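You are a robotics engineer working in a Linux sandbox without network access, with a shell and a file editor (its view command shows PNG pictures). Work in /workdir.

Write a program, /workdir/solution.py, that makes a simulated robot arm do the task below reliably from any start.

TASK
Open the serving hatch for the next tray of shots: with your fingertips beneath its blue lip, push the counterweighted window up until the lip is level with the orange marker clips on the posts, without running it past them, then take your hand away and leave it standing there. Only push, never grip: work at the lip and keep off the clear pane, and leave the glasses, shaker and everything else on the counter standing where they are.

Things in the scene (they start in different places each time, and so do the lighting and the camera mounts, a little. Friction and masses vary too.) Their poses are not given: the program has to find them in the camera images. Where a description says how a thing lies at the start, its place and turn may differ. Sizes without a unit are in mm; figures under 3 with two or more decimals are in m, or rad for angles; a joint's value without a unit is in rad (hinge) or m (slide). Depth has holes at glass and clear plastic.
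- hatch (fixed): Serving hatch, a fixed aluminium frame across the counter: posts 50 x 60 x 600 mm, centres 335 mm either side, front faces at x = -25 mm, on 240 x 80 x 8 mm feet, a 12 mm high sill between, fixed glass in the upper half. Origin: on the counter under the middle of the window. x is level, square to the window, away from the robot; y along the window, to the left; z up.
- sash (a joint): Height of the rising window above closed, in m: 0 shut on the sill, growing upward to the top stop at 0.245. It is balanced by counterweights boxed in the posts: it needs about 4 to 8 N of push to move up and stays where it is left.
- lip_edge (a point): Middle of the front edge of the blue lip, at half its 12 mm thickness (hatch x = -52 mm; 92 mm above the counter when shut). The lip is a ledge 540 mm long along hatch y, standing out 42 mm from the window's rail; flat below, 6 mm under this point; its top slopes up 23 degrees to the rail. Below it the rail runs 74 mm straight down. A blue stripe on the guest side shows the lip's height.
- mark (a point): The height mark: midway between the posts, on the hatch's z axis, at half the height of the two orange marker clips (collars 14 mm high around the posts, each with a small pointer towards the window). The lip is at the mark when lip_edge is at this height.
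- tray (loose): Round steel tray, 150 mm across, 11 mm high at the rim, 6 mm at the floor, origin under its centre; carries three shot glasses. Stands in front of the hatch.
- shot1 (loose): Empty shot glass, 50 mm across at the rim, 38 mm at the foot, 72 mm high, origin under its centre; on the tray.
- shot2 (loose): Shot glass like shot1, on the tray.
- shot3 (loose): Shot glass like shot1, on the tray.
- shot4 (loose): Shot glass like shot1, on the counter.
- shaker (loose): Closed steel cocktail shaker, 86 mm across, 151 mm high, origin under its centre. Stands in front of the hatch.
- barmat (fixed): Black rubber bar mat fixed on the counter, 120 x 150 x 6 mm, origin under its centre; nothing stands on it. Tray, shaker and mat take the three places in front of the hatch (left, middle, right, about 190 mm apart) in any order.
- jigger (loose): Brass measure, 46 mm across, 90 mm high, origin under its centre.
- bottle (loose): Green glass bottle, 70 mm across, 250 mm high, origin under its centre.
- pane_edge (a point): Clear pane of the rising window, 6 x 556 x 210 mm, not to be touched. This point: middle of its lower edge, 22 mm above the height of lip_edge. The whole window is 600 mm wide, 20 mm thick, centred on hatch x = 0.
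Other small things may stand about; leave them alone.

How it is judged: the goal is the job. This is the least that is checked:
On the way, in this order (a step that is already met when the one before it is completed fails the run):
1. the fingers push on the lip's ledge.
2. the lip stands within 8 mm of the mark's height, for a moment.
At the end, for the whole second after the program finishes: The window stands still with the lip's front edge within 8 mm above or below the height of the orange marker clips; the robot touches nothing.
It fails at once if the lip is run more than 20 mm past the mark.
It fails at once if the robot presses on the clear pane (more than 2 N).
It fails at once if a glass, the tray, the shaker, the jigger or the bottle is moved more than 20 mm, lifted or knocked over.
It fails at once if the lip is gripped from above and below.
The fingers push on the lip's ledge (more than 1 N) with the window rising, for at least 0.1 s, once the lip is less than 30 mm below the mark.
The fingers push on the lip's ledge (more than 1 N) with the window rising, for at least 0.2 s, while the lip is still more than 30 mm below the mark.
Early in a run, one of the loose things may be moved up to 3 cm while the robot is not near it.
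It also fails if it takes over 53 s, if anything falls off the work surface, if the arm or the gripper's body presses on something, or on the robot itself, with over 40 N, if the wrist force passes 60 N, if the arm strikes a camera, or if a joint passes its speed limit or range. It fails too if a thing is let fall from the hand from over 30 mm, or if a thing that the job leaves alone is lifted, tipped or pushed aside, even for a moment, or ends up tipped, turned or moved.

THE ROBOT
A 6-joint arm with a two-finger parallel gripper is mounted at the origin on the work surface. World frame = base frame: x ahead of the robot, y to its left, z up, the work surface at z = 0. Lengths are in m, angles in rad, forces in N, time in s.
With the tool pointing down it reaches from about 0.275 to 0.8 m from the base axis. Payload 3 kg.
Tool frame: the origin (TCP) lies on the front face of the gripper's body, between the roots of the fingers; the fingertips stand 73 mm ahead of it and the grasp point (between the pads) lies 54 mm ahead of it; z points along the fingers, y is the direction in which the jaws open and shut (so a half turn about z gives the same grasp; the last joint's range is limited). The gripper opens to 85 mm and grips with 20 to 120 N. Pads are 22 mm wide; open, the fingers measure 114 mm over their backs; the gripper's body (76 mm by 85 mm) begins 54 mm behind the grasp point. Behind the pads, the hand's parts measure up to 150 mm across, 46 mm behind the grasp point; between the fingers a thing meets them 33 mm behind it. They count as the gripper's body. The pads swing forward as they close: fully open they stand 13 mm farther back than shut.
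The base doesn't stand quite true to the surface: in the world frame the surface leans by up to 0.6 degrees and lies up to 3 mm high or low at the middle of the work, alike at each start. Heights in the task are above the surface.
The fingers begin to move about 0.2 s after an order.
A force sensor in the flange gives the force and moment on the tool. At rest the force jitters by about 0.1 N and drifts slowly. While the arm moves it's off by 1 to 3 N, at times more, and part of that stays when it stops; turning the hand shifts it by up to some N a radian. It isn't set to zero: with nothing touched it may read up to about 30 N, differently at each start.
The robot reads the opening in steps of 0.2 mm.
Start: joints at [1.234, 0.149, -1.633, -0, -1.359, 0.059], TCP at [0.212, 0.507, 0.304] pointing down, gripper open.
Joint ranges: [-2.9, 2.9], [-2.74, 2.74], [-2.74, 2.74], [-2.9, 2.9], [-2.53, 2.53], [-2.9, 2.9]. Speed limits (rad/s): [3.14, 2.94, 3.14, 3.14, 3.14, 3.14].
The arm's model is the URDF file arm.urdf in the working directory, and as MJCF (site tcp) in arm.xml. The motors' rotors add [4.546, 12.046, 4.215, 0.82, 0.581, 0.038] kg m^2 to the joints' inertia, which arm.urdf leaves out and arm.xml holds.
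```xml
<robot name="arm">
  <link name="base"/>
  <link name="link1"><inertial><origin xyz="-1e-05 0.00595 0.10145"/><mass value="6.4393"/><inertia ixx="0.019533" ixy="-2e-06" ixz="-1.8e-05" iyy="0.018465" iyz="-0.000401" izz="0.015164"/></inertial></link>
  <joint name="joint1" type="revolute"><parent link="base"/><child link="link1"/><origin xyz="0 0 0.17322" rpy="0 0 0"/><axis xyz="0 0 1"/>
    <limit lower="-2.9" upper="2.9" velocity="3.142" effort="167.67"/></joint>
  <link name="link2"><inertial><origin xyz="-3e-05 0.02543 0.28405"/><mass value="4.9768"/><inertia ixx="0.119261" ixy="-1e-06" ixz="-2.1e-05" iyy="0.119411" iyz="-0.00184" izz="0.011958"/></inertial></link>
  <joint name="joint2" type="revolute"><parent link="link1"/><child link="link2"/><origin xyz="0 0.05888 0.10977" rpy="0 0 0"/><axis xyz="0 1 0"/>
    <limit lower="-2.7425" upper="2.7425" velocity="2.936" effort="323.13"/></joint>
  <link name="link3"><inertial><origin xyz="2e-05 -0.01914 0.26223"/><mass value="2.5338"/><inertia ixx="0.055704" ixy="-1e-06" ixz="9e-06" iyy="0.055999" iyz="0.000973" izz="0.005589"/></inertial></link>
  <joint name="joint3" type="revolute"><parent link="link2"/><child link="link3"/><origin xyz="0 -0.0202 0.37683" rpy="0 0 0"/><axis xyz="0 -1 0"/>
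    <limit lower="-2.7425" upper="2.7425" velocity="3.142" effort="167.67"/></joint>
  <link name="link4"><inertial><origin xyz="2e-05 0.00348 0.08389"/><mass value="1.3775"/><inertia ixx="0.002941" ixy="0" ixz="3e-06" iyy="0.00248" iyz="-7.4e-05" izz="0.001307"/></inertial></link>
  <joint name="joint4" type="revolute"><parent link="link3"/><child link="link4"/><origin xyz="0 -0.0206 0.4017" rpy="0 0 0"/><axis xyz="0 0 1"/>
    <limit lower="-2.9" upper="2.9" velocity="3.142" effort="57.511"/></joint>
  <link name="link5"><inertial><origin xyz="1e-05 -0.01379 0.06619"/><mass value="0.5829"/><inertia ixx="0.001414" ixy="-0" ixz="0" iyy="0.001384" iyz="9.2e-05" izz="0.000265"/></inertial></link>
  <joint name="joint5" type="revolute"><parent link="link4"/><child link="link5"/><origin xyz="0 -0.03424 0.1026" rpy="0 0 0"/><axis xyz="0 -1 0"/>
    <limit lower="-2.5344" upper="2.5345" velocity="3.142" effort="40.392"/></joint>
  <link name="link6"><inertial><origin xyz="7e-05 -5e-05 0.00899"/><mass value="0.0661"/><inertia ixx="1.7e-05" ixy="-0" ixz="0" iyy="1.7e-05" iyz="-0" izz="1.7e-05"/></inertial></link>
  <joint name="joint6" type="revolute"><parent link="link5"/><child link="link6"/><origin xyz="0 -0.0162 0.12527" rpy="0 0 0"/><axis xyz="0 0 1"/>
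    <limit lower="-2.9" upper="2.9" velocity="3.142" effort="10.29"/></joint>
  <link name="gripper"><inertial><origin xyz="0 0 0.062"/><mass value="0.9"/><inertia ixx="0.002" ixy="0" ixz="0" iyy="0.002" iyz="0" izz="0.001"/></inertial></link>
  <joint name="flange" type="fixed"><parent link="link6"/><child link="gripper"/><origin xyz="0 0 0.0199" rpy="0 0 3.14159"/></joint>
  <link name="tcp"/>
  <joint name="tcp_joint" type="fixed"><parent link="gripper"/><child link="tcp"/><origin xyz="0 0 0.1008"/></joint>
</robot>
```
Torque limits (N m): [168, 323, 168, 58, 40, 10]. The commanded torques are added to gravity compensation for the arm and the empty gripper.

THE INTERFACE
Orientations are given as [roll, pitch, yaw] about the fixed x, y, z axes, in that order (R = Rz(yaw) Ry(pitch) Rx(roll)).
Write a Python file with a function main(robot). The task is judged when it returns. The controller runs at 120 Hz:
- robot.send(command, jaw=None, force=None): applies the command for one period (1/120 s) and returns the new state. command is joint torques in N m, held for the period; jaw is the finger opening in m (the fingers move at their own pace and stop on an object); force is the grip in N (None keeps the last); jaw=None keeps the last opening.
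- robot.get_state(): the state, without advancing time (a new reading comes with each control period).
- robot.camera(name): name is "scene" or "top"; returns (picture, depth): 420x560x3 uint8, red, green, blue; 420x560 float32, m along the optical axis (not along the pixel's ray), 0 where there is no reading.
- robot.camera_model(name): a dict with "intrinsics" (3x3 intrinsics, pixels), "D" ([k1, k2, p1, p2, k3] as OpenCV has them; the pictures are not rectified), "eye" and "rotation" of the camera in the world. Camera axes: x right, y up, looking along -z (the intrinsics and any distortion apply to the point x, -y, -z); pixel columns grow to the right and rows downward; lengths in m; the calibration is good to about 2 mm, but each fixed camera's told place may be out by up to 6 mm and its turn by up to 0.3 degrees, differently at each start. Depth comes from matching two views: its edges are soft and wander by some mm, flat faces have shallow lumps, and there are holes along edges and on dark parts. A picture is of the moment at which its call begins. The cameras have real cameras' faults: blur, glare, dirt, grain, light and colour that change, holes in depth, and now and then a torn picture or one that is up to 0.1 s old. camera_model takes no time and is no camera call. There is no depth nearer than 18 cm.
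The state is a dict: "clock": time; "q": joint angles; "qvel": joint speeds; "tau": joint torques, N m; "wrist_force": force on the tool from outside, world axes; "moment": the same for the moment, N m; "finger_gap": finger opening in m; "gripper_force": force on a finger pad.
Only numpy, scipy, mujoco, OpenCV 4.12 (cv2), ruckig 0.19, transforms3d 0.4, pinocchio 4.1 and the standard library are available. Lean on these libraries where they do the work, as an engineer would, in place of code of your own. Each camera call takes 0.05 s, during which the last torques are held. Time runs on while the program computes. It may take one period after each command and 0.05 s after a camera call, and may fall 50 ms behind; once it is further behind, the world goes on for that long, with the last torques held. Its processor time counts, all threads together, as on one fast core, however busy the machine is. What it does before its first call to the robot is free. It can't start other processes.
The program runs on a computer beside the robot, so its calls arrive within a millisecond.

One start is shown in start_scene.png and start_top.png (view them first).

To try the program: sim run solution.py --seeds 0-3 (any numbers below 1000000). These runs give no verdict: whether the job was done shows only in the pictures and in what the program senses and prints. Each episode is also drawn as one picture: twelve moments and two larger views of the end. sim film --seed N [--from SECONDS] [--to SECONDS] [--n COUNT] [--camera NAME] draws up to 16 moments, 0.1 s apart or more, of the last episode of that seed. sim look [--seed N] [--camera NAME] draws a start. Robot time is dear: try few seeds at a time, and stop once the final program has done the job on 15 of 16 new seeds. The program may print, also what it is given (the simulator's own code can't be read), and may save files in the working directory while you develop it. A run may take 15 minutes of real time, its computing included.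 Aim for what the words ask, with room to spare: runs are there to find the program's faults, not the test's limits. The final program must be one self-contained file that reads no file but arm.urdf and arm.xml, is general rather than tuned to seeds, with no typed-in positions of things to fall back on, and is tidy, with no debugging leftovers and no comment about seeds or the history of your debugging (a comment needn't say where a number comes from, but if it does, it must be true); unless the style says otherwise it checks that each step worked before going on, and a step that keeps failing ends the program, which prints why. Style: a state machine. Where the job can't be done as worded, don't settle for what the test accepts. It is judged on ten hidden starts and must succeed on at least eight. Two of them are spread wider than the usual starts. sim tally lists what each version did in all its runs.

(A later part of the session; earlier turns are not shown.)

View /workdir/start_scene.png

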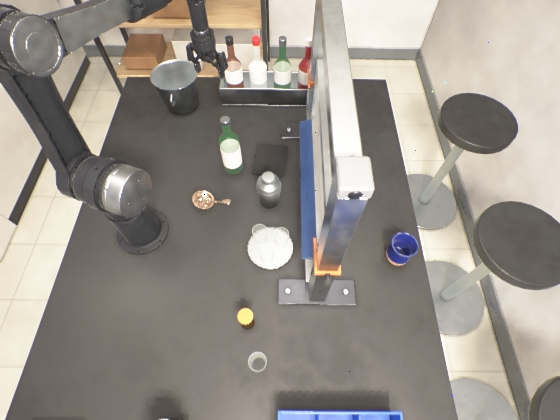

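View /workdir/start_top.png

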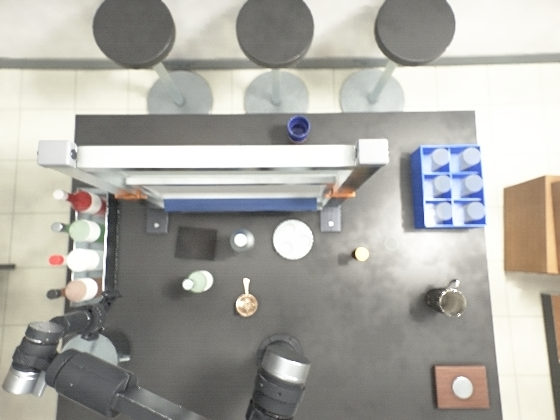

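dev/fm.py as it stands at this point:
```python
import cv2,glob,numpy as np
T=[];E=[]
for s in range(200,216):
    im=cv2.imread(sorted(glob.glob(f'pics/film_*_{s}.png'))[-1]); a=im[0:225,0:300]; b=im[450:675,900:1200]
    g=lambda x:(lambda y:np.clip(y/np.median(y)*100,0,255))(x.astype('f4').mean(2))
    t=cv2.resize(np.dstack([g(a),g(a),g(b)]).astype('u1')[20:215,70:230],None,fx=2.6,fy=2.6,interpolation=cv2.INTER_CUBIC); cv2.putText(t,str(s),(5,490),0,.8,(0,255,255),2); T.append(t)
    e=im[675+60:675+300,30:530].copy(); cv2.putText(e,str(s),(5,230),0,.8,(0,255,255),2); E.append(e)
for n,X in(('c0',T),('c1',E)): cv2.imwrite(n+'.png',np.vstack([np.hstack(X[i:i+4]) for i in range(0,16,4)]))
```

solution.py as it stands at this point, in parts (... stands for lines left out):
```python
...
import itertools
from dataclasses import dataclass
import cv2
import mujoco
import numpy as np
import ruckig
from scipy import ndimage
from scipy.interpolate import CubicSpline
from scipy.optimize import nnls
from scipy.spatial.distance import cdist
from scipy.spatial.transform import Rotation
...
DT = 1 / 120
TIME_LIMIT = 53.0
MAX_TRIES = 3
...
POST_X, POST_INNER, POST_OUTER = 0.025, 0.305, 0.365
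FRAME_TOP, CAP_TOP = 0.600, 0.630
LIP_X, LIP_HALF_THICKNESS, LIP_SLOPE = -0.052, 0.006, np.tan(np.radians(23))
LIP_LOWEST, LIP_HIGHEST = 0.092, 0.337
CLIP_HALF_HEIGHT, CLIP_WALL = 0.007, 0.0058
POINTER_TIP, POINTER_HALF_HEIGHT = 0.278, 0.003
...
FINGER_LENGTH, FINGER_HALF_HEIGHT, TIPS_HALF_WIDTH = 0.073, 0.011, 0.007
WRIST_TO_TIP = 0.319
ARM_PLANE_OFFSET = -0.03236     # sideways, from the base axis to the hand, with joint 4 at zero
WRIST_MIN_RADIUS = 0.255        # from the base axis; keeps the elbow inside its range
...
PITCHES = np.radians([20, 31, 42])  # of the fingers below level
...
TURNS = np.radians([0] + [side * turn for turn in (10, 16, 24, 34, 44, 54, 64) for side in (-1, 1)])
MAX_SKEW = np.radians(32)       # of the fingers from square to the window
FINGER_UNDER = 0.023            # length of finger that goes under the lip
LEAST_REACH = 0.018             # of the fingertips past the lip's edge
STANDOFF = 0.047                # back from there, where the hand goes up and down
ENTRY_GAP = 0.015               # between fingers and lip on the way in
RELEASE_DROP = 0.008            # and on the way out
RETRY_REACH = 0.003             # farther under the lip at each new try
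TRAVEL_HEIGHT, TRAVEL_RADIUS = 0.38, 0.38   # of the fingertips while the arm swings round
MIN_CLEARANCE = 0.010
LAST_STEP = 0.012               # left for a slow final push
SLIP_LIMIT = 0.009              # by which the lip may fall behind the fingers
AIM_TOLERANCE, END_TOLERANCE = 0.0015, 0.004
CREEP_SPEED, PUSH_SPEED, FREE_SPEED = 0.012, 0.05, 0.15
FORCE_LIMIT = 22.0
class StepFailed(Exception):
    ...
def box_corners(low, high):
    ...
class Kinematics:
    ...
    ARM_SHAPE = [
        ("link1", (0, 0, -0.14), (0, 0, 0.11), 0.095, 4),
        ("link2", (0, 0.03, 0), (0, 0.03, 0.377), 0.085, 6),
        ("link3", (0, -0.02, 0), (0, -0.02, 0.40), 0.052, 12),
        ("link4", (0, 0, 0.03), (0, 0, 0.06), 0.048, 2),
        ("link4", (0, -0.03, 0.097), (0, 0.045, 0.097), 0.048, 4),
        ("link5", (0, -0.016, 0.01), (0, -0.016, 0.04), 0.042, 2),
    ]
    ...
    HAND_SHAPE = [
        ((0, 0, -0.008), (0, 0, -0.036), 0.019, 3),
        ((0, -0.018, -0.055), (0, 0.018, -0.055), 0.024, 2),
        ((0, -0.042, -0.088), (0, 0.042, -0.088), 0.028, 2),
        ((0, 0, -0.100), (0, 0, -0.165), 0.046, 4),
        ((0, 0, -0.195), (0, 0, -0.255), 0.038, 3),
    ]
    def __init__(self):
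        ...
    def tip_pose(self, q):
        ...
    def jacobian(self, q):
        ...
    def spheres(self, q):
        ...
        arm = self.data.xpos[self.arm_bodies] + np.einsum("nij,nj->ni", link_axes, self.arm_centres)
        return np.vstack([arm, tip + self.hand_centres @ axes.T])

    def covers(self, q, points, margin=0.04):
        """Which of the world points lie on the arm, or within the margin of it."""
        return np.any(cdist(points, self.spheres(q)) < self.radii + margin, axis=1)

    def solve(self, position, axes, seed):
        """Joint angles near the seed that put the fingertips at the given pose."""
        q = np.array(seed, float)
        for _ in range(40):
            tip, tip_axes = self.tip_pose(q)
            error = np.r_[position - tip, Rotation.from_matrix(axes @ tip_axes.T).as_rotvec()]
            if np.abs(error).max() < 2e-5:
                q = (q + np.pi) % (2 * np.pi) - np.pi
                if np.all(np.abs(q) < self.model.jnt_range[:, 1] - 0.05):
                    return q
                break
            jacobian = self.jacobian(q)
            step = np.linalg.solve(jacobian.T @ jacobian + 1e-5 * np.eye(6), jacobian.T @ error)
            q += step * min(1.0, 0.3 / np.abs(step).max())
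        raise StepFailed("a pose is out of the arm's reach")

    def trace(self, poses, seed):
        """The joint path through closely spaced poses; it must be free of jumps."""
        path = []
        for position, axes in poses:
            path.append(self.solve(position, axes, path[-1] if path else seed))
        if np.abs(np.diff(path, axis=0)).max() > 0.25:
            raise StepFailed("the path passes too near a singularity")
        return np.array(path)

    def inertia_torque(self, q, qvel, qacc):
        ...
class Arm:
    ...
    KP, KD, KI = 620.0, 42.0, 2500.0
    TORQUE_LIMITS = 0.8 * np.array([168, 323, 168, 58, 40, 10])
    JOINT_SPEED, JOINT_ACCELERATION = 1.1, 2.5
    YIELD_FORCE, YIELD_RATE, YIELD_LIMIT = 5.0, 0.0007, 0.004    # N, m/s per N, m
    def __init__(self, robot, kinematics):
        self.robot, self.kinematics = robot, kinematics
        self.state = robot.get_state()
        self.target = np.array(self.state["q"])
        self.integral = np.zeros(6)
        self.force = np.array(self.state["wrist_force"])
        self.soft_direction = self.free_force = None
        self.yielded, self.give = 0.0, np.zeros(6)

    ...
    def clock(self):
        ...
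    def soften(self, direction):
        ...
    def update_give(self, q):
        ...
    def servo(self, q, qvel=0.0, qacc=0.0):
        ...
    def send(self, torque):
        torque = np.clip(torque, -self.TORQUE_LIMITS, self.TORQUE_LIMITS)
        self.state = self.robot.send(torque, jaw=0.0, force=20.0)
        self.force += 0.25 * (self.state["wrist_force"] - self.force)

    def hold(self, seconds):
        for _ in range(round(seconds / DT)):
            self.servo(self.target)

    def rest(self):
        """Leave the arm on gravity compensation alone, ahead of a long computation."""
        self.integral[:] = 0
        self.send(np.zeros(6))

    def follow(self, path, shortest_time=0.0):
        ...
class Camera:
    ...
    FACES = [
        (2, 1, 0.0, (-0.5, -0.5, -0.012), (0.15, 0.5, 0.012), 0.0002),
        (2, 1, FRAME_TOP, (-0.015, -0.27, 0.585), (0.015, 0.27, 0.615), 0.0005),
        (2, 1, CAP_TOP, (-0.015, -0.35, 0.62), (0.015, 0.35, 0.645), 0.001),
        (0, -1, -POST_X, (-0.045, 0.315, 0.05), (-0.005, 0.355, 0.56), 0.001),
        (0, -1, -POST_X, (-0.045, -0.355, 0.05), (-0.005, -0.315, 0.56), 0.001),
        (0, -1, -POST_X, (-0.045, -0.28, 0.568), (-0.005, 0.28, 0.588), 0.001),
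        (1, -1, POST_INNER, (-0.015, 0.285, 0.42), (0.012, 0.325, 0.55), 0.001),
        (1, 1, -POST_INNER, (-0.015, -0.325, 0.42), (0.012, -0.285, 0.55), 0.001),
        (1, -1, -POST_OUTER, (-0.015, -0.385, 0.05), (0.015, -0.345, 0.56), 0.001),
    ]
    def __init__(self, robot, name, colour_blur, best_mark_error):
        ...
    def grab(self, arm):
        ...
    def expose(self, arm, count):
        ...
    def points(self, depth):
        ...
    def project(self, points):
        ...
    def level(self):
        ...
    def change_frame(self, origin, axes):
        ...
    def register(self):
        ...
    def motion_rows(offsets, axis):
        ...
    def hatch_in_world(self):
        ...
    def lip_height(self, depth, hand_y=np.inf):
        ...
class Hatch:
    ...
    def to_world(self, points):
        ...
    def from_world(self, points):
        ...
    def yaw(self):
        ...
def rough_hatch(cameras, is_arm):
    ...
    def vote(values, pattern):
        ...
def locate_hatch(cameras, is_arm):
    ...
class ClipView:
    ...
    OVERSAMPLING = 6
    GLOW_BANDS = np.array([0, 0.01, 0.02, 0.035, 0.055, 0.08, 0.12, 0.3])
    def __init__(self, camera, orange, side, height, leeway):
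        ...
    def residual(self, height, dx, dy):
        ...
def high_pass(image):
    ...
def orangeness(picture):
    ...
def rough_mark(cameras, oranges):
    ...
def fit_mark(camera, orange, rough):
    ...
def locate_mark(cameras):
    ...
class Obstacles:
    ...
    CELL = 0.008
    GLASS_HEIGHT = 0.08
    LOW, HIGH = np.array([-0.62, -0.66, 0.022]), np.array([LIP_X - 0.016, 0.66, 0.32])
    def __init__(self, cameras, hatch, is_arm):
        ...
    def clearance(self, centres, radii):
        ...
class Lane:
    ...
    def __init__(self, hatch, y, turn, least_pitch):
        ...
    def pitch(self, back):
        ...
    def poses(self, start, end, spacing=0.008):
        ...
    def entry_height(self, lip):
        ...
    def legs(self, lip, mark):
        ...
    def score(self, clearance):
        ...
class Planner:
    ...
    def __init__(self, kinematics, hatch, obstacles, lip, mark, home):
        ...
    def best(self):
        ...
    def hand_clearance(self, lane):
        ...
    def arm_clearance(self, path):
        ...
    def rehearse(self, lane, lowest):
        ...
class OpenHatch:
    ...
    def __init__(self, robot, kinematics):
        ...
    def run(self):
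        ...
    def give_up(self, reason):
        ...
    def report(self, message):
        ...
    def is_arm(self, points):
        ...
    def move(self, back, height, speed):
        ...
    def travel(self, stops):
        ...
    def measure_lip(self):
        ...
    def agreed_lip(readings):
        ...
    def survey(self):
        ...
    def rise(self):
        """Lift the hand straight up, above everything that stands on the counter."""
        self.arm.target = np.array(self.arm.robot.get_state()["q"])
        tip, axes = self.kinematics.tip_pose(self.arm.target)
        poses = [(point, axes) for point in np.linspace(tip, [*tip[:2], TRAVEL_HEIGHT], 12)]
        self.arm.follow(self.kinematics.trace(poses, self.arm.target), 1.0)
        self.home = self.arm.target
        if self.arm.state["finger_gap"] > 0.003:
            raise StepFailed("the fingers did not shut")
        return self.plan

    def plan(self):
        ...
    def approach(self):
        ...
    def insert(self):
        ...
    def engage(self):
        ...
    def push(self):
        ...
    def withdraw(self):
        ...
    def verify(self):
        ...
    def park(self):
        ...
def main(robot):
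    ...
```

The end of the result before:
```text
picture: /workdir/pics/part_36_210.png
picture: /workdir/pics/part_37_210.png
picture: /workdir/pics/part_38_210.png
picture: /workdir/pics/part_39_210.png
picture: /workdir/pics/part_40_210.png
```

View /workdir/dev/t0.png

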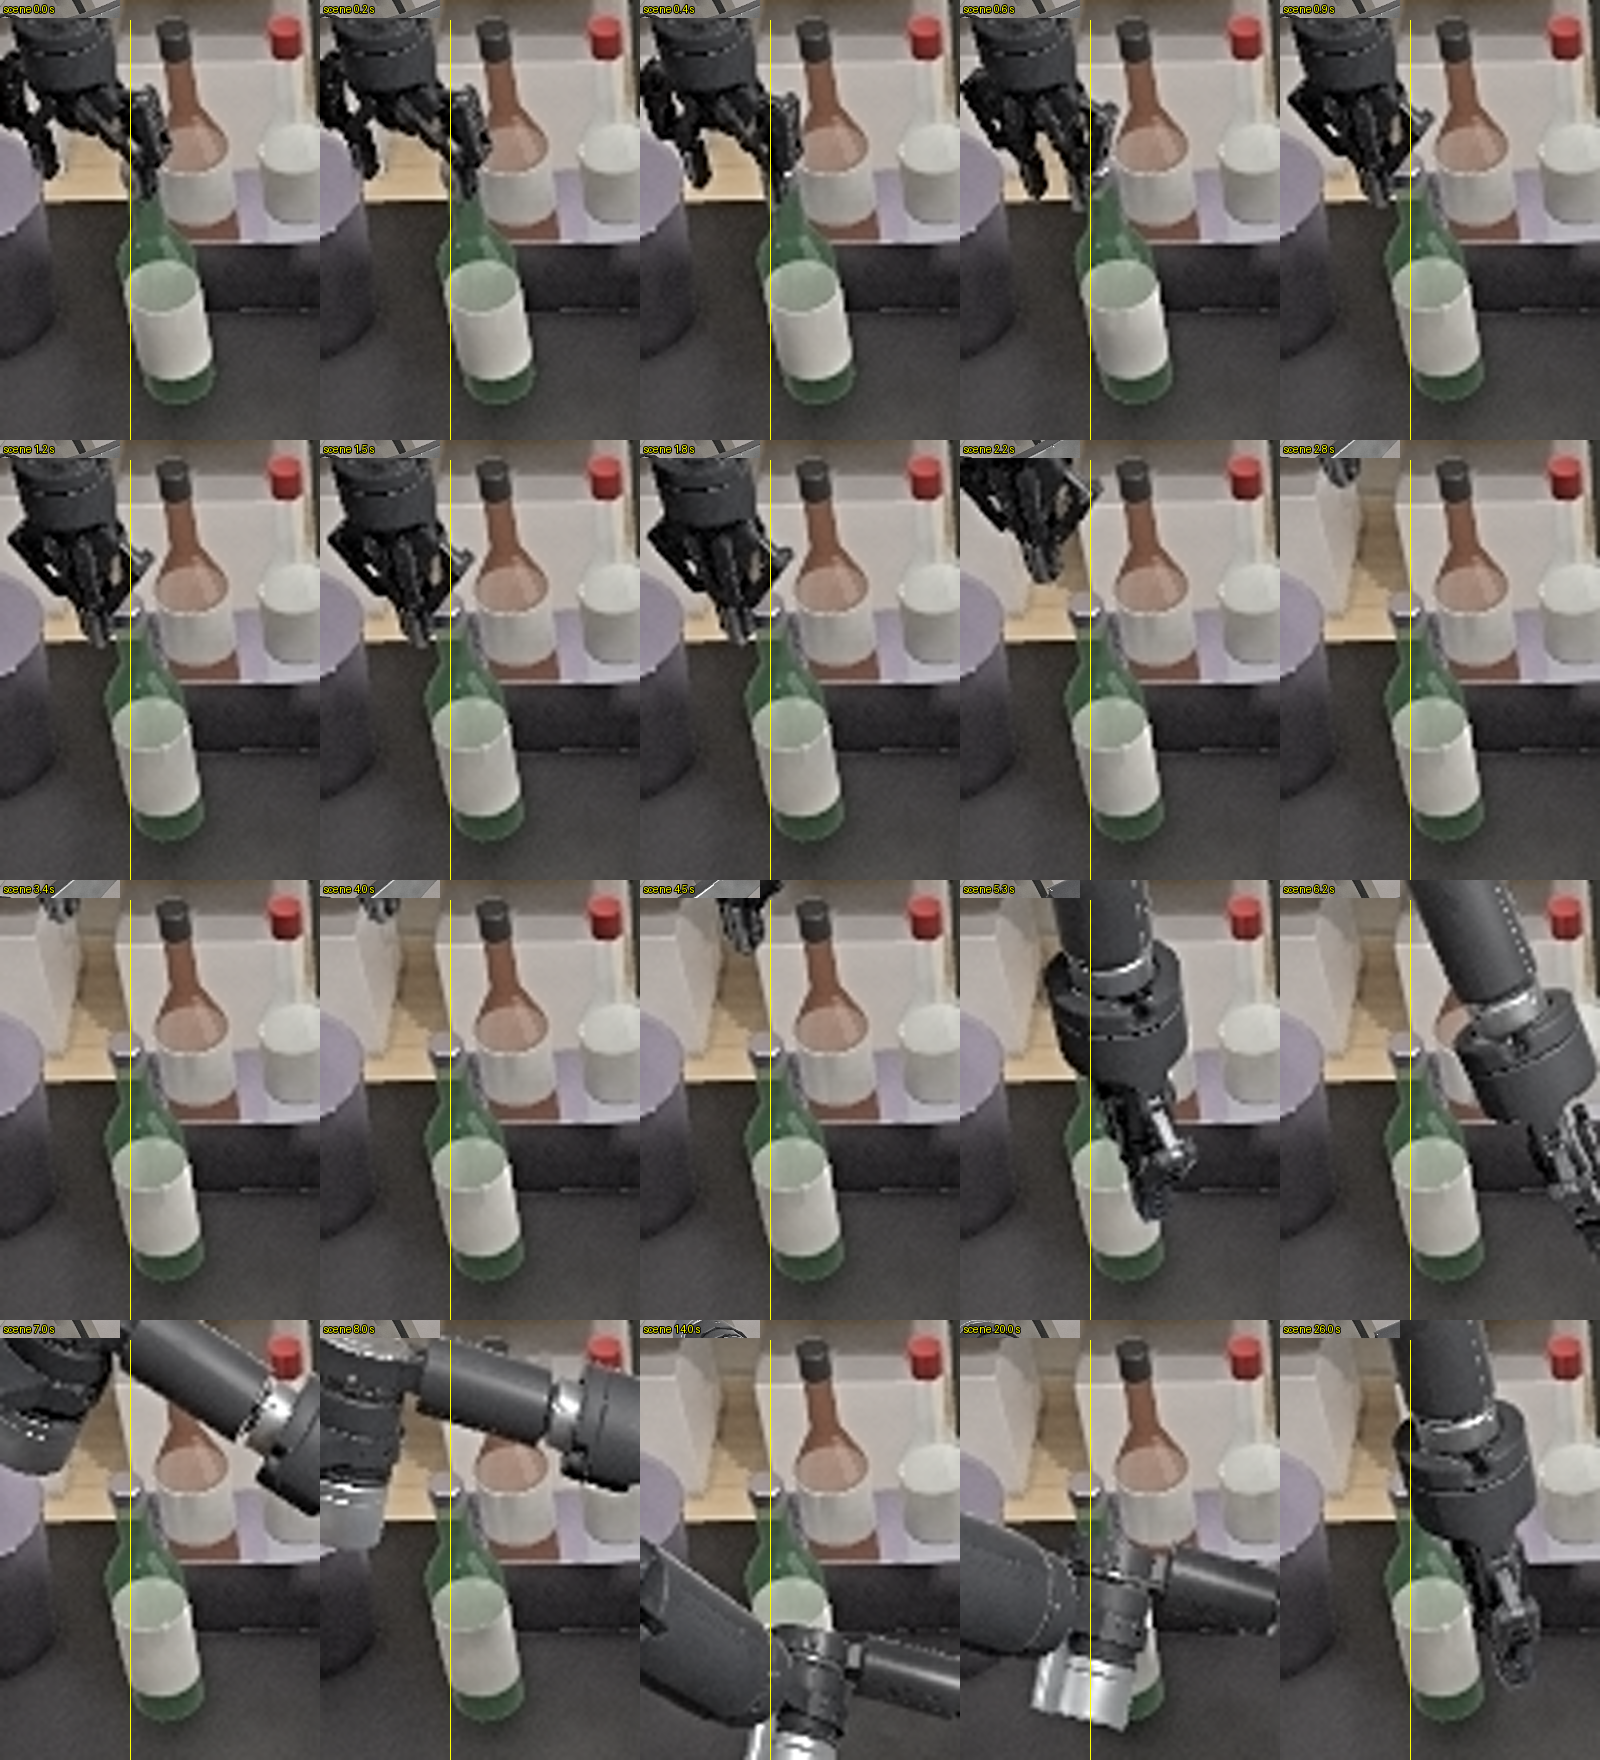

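```bash
cd /workdir; python3 - <<'E'
s=open('solution.py').read()
def rep(a,b):
    global s
    assert a in s,a
    s=s.replace(a,b)
rep("jaw=0.0, force=20.0)","jaw=self.jaw, force=20.0)")
rep('''        self.integral = np.zeros(6)
        self.force''','''        self.integral = np.zeros(6)
        self.jaw = None
        self.force''')
rep('''    def rest(self):''','''    def shut_fingers(self):
        self.jaw = 0.0
        for _ in range(20):
            self.hold(0.1)
            if self.state["finger_gap"] < 0.003:
                return
        raise StepFailed("the fingers did not shut")

    def rest(self):''')
rep('''        if self.arm.state["finger_gap"] > 0.003:
            raise StepFailed("the fingers did not shut")
''','''        self.arm.shut_fingers()
''')
rep("Lift the hand straight up, above everything that stands on the counter.","Lift the hand straight up, and shut the fingers only when nothing can be between them.")
rep('''axes, seed):
        """Joint angles near the seed that''','''axes, guess):
        """Joint angles near the guess that''')
rep("np.array(seed, float)","np.array(guess, float)"); rep("poses, seed)","poses, guess)"); rep("else seed)","else guess)")
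open('solution.py','w').write(s)
E
sim run solution.py --seeds 210 | grep -v drawn; sim tally | tail -1
```

```text
seed 210: ran (29.19 s, 0.85 s of it while the program computed)
  peaks (forces smoothed over 0.04 s; joint_speed as a share of its limit): {'wrist_N': 9.48, 'joint_speed': 0.35}
  printed:
    [  1.9 s] lip at 131.4 mm, mark at 229.9 +/- 2.1 mm
    [  5.2 s] lane at y = 200 mm, -4 deg from square, 82 mm clear
    [ 15.8 s] lip engaged at 136.0 mm
    [ 18.6 s] pushed 81.9 mm, lip at 217.6 mm
    [ 20.7 s] pushed 12.2 mm, lip at 230.7 mm
    [ 23.7 s] hand off, lip +0.5 mm from the mark
    [ 27.9 s] done
1 run
version 10, solution.py as it stands: 1 runs, on seeds 210; peak wrist force 10 N, highest fall 0 mm, largest shift of a thing to be left alone 0 mm
```

```bash
cd /workdir; sim run solution.py --seeds 300-307 | grep -E "ran|stopped|peaks|lane|fail|giving|hand off|mark at"; sim tally | tail -1
```

```text
seed 300: ran (29.13 s, 1.0 s of it while the program computed)
  peaks (forces smoothed over 0.04 s; joint_speed as a share of its limit): {'wrist_N': 12.59, 'joint_speed': 0.35}
    [  1.9 s] lip at 116.2 mm, mark at 242.1 +/- 1.6 mm
    [  5.4 s] lane at y = 240 mm, 22 deg from square, 91 mm clear
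    [ 24.3 s] hand off, lip +2.5 mm from the mark
seed 301: ran (31.2 s, 0.95 s of it while the program computed)
  peaks (forces smoothed over 0.04 s; joint_speed as a share of its limit): {'wrist_N': 7.17, 'joint_speed': 0.36}
    [  2.0 s] lip at 91.7 mm, mark at 183.9 +/- 1.4 mm
    [  5.3 s] lane at y = -220 mm, -8 deg from square, 43 mm clear
    [ 24.9 s] hand off, lip -0.3 mm from the mark
seed 302: ran (31.53 s, 0.92 s of it while the program computed)
  peaks (forces smoothed over 0.04 s; joint_speed as a share of its limit): {'wrist_N': 12.17, 'joint_speed': 0.35}
    [  1.9 s] lip at 133.3 mm, mark at 270.4 +/- 1.1 mm
    [  5.3 s] lane at y = -20 mm, -6 deg from square, 65 mm clear
    [ 26.5 s] hand off, lip -0.2 mm from the mark
seed 303: ran (30.17 s, 0.81 s of it while the program computed)
  peaks (forces smoothed over 0.04 s; joint_speed as a share of its limit): {'wrist_N': 9.58, 'joint_speed': 0.35}
    [  1.8 s] lip at 100.5 mm, mark at 236.5 +/- 1.7 mm
    [  5.2 s] lane at y = 0 mm, 5 deg from square, 52 mm clear
    [ 24.9 s] hand off, lip +0.9 mm from the mark
seed 304: ran (30.8 s, 0.72 s of it while the program computed)
  peaks (forces smoothed over 0.04 s; joint_speed as a share of its limit): {'wrist_N': 7.68, 'joint_speed': 0.35}
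    [  1.7 s] lip at 107.0 mm, mark at 194.5 +/- 1.8 mm
    [  5.1 s] lane at y = -220 mm, -7 deg from square, 68 mm clear
    [ 24.6 s] hand off, lip +0.3 mm from the mark
seed 305: ran (38.43 s, 0.75 s of it while the program computed)
  peaks (forces smoothed over 0.04 s; joint_speed as a share of its limit): {'wrist_N': 11.6, 'joint_speed': 0.38}
    [  1.7 s] lip at 95.4 mm, mark at 301.9 +/- 1.0 mm
    [  5.1 s] lane at y = 220 mm, 12 deg from square, 61 mm clear
    [ 30.9 s] hand off, lip +0.1 mm from the mark
seed 306: ran (32.94 s, 0.75 s of it while the program computed)
  peaks (forces smoothed over 0.04 s; joint_speed as a share of its limit): {'wrist_N': 11.18, 'joint_speed': 0.35}
    [  1.7 s] lip at 90.2 mm, mark at 310.5 +/- 1.5 mm
    [  5.1 s] lane at y = 200 mm, 27 deg from square, 21 mm clear
    [ 28.3 s] hand off, lip -0.2 mm from the mark
seed 307: ran (30.08 s, 0.82 s of it while the program computed)
  peaks (forces smoothed over 0.04 s; joint_speed as a share of its limit): {'wrist_N': 10.77, 'joint_speed': 0.35}
    [  1.8 s] lip at 103.2 mm, mark at 255.1 +/- 1.2 mm
    [  5.2 s] lane at y = 240 mm, 13 deg from square, 80 mm clear
    [ 24.9 s] hand off, lip +1.0 mm from the mark
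version 10, solution.py as it stands: 9 runs, on seeds 210,300-307; peak wrist force 13 N, highest fall 0 mm, largest shift of a thing to be left alone 0 mm
```

```bash
cd /workdir; sim run solution.py --seeds 308-315 | grep -E "ran|stopped|peaks|lane|fail|giving|hand off|mark at"; sim tally | tail -1; python3 - <<'E'
import cv2,glob,numpy as np
E=[]
for s in range(300,316):
    im=cv2.imread(sorted(glob.glob(f'pics/film_*_{s}.png'))[-1]); e=im[675+50:675+300,30:530].copy(); cv2.putText(e,str(s),(5,240),0,.8,(0,255,255),2); E.append(e)
cv2.imwrite('dev/t0.png',np.vstack([np.hstack(E[i:i+4]) for i in range(0,16,4)]))
E
```

View /workdir/dev/t0.png

```text
seed 308: ran (29.82 s, 0.78 s of it while the program computed)
  peaks (forces smoothed over 0.04 s; joint_speed as a share of its limit): {'wrist_N': 12.81, 'joint_speed': 0.38}
    [  1.8 s] lip at 129.3 mm, mark at 296.5 +/- 1.3 mm
    [  5.1 s] lane at y = -180 mm, -3 deg from square, 57 mm clear
    [ 25.3 s] hand off, lip -0.2 mm from the mark
seed 309: ran (29.02 s, 0.75 s of it while the program computed)
  peaks (forces smoothed over 0.04 s; joint_speed as a share of its limit): {'wrist_N': 9.85, 'joint_speed': 0.35}
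    [  1.8 s] lip at 140.5 mm, mark at 246.1 +/- 1.2 mm
    [  5.1 s] lane at y = 200 mm, -10 deg from square, 93 mm clear
    [ 23.7 s] hand off, lip +0.7 mm from the mark
seed 310: ran (31.03 s, 0.78 s of it while the program computed)
  peaks (forces smoothed over 0.04 s; joint_speed as a share of its limit): {'wrist_N': 11.04, 'joint_speed': 0.35}
    [  1.8 s] lip at 111.9 mm, mark at 231.1 +/- 1.2 mm
    [  5.1 s] lane at y = -240 mm, 2 deg from square, 103 mm clear
    [ 25.0 s] hand off, lip +0.2 mm from the mark
seed 311: ran (31.42 s, 0.72 s of it while the program computed)
  peaks (forces smoothed over 0.04 s; joint_speed as a share of its limit): {'wrist_N': 11.58, 'joint_speed': 0.35}
    [  1.8 s] lip at 99.5 mm, mark at 311.6 +/- 1.4 mm
    [  5.1 s] lane at y = -200 mm, -24 deg from square, 26 mm clear
    [ 26.5 s] hand off, lip -0.2 mm from the mark
seed 312: ran (32.07 s, 0.62 s of it while the program computed)
  peaks (forces smoothed over 0.04 s; joint_speed as a share of its limit): {'wrist_N': 5.1, 'joint_speed': 0.35}
    [  1.7 s] lip at 137.4 mm, mark at 173.3 +/- 1.5 mm
    [  5.0 s] lane at y = -200 mm, -9 deg from square, 75 mm clear
    [ 26.8 s] hand off, lip -0.2 mm from the mark
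seed 313: ran (29.76 s, 0.74 s of it while the program computed)
  peaks (forces smoothed over 0.04 s; joint_speed as a share of its limit): {'wrist_N': 10.53, 'joint_speed': 0.35}
    [  1.8 s] lip at 91.4 mm, mark at 186.4 +/- 1.1 mm
    [  5.1 s] lane at y = 0 mm, -1 deg from square, 55 mm clear
    [ 24.1 s] hand off, lip +0.1 mm from the mark
seed 314: ran (28.78 s, 0.66 s of it while the program computed)
  peaks (forces smoothed over 0.04 s; joint_speed as a share of its limit): {'wrist_N': 6.74, 'joint_speed': 0.35}
    [  1.7 s] lip at 135.8 mm, mark at 207.1 +/- 2.1 mm
    [  5.0 s] lane at y = -20 mm, -9 deg from square, 48 mm clear
    [ 23.3 s] hand off, lip -0.6 mm from the mark
seed 315: ran (30.44 s, 0.58 s of it while the program computed)
  peaks (forces smoothed over 0.04 s; joint_speed as a share of its limit): {'wrist_N': 7.85, 'joint_speed': 0.35}
    [  1.7 s] lip at 110.0 mm, mark at 181.9 +/- 1.7 mm
    [  4.9 s] lane at y = -220 mm, -6 deg from square, 85 mm clear
    [ 24.1 s] hand off, lip -0.0 mm from the mark
version 10, solution.py as it stands: 17 runs, on seeds 210,300-315; peak wrist force 13 N, highest fall 0 mm, largest shift of a thing to be left alone 0 mm
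```

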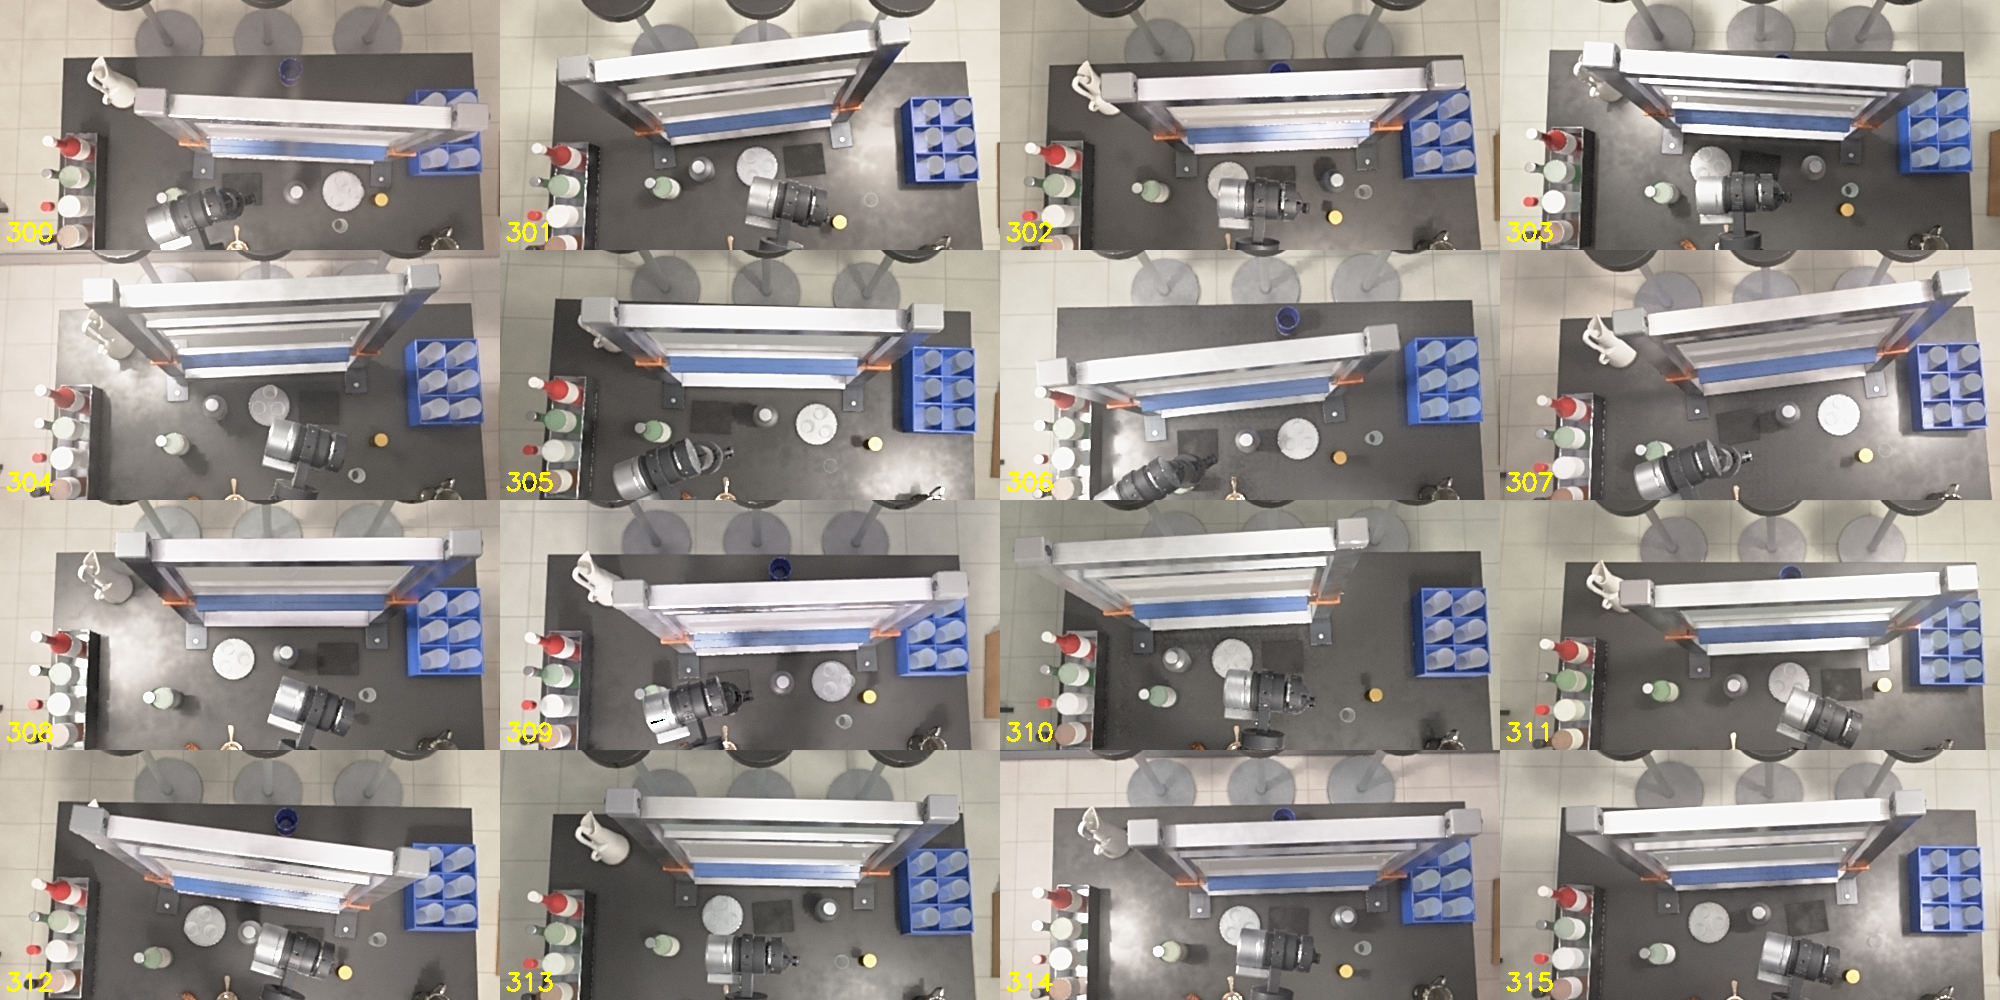

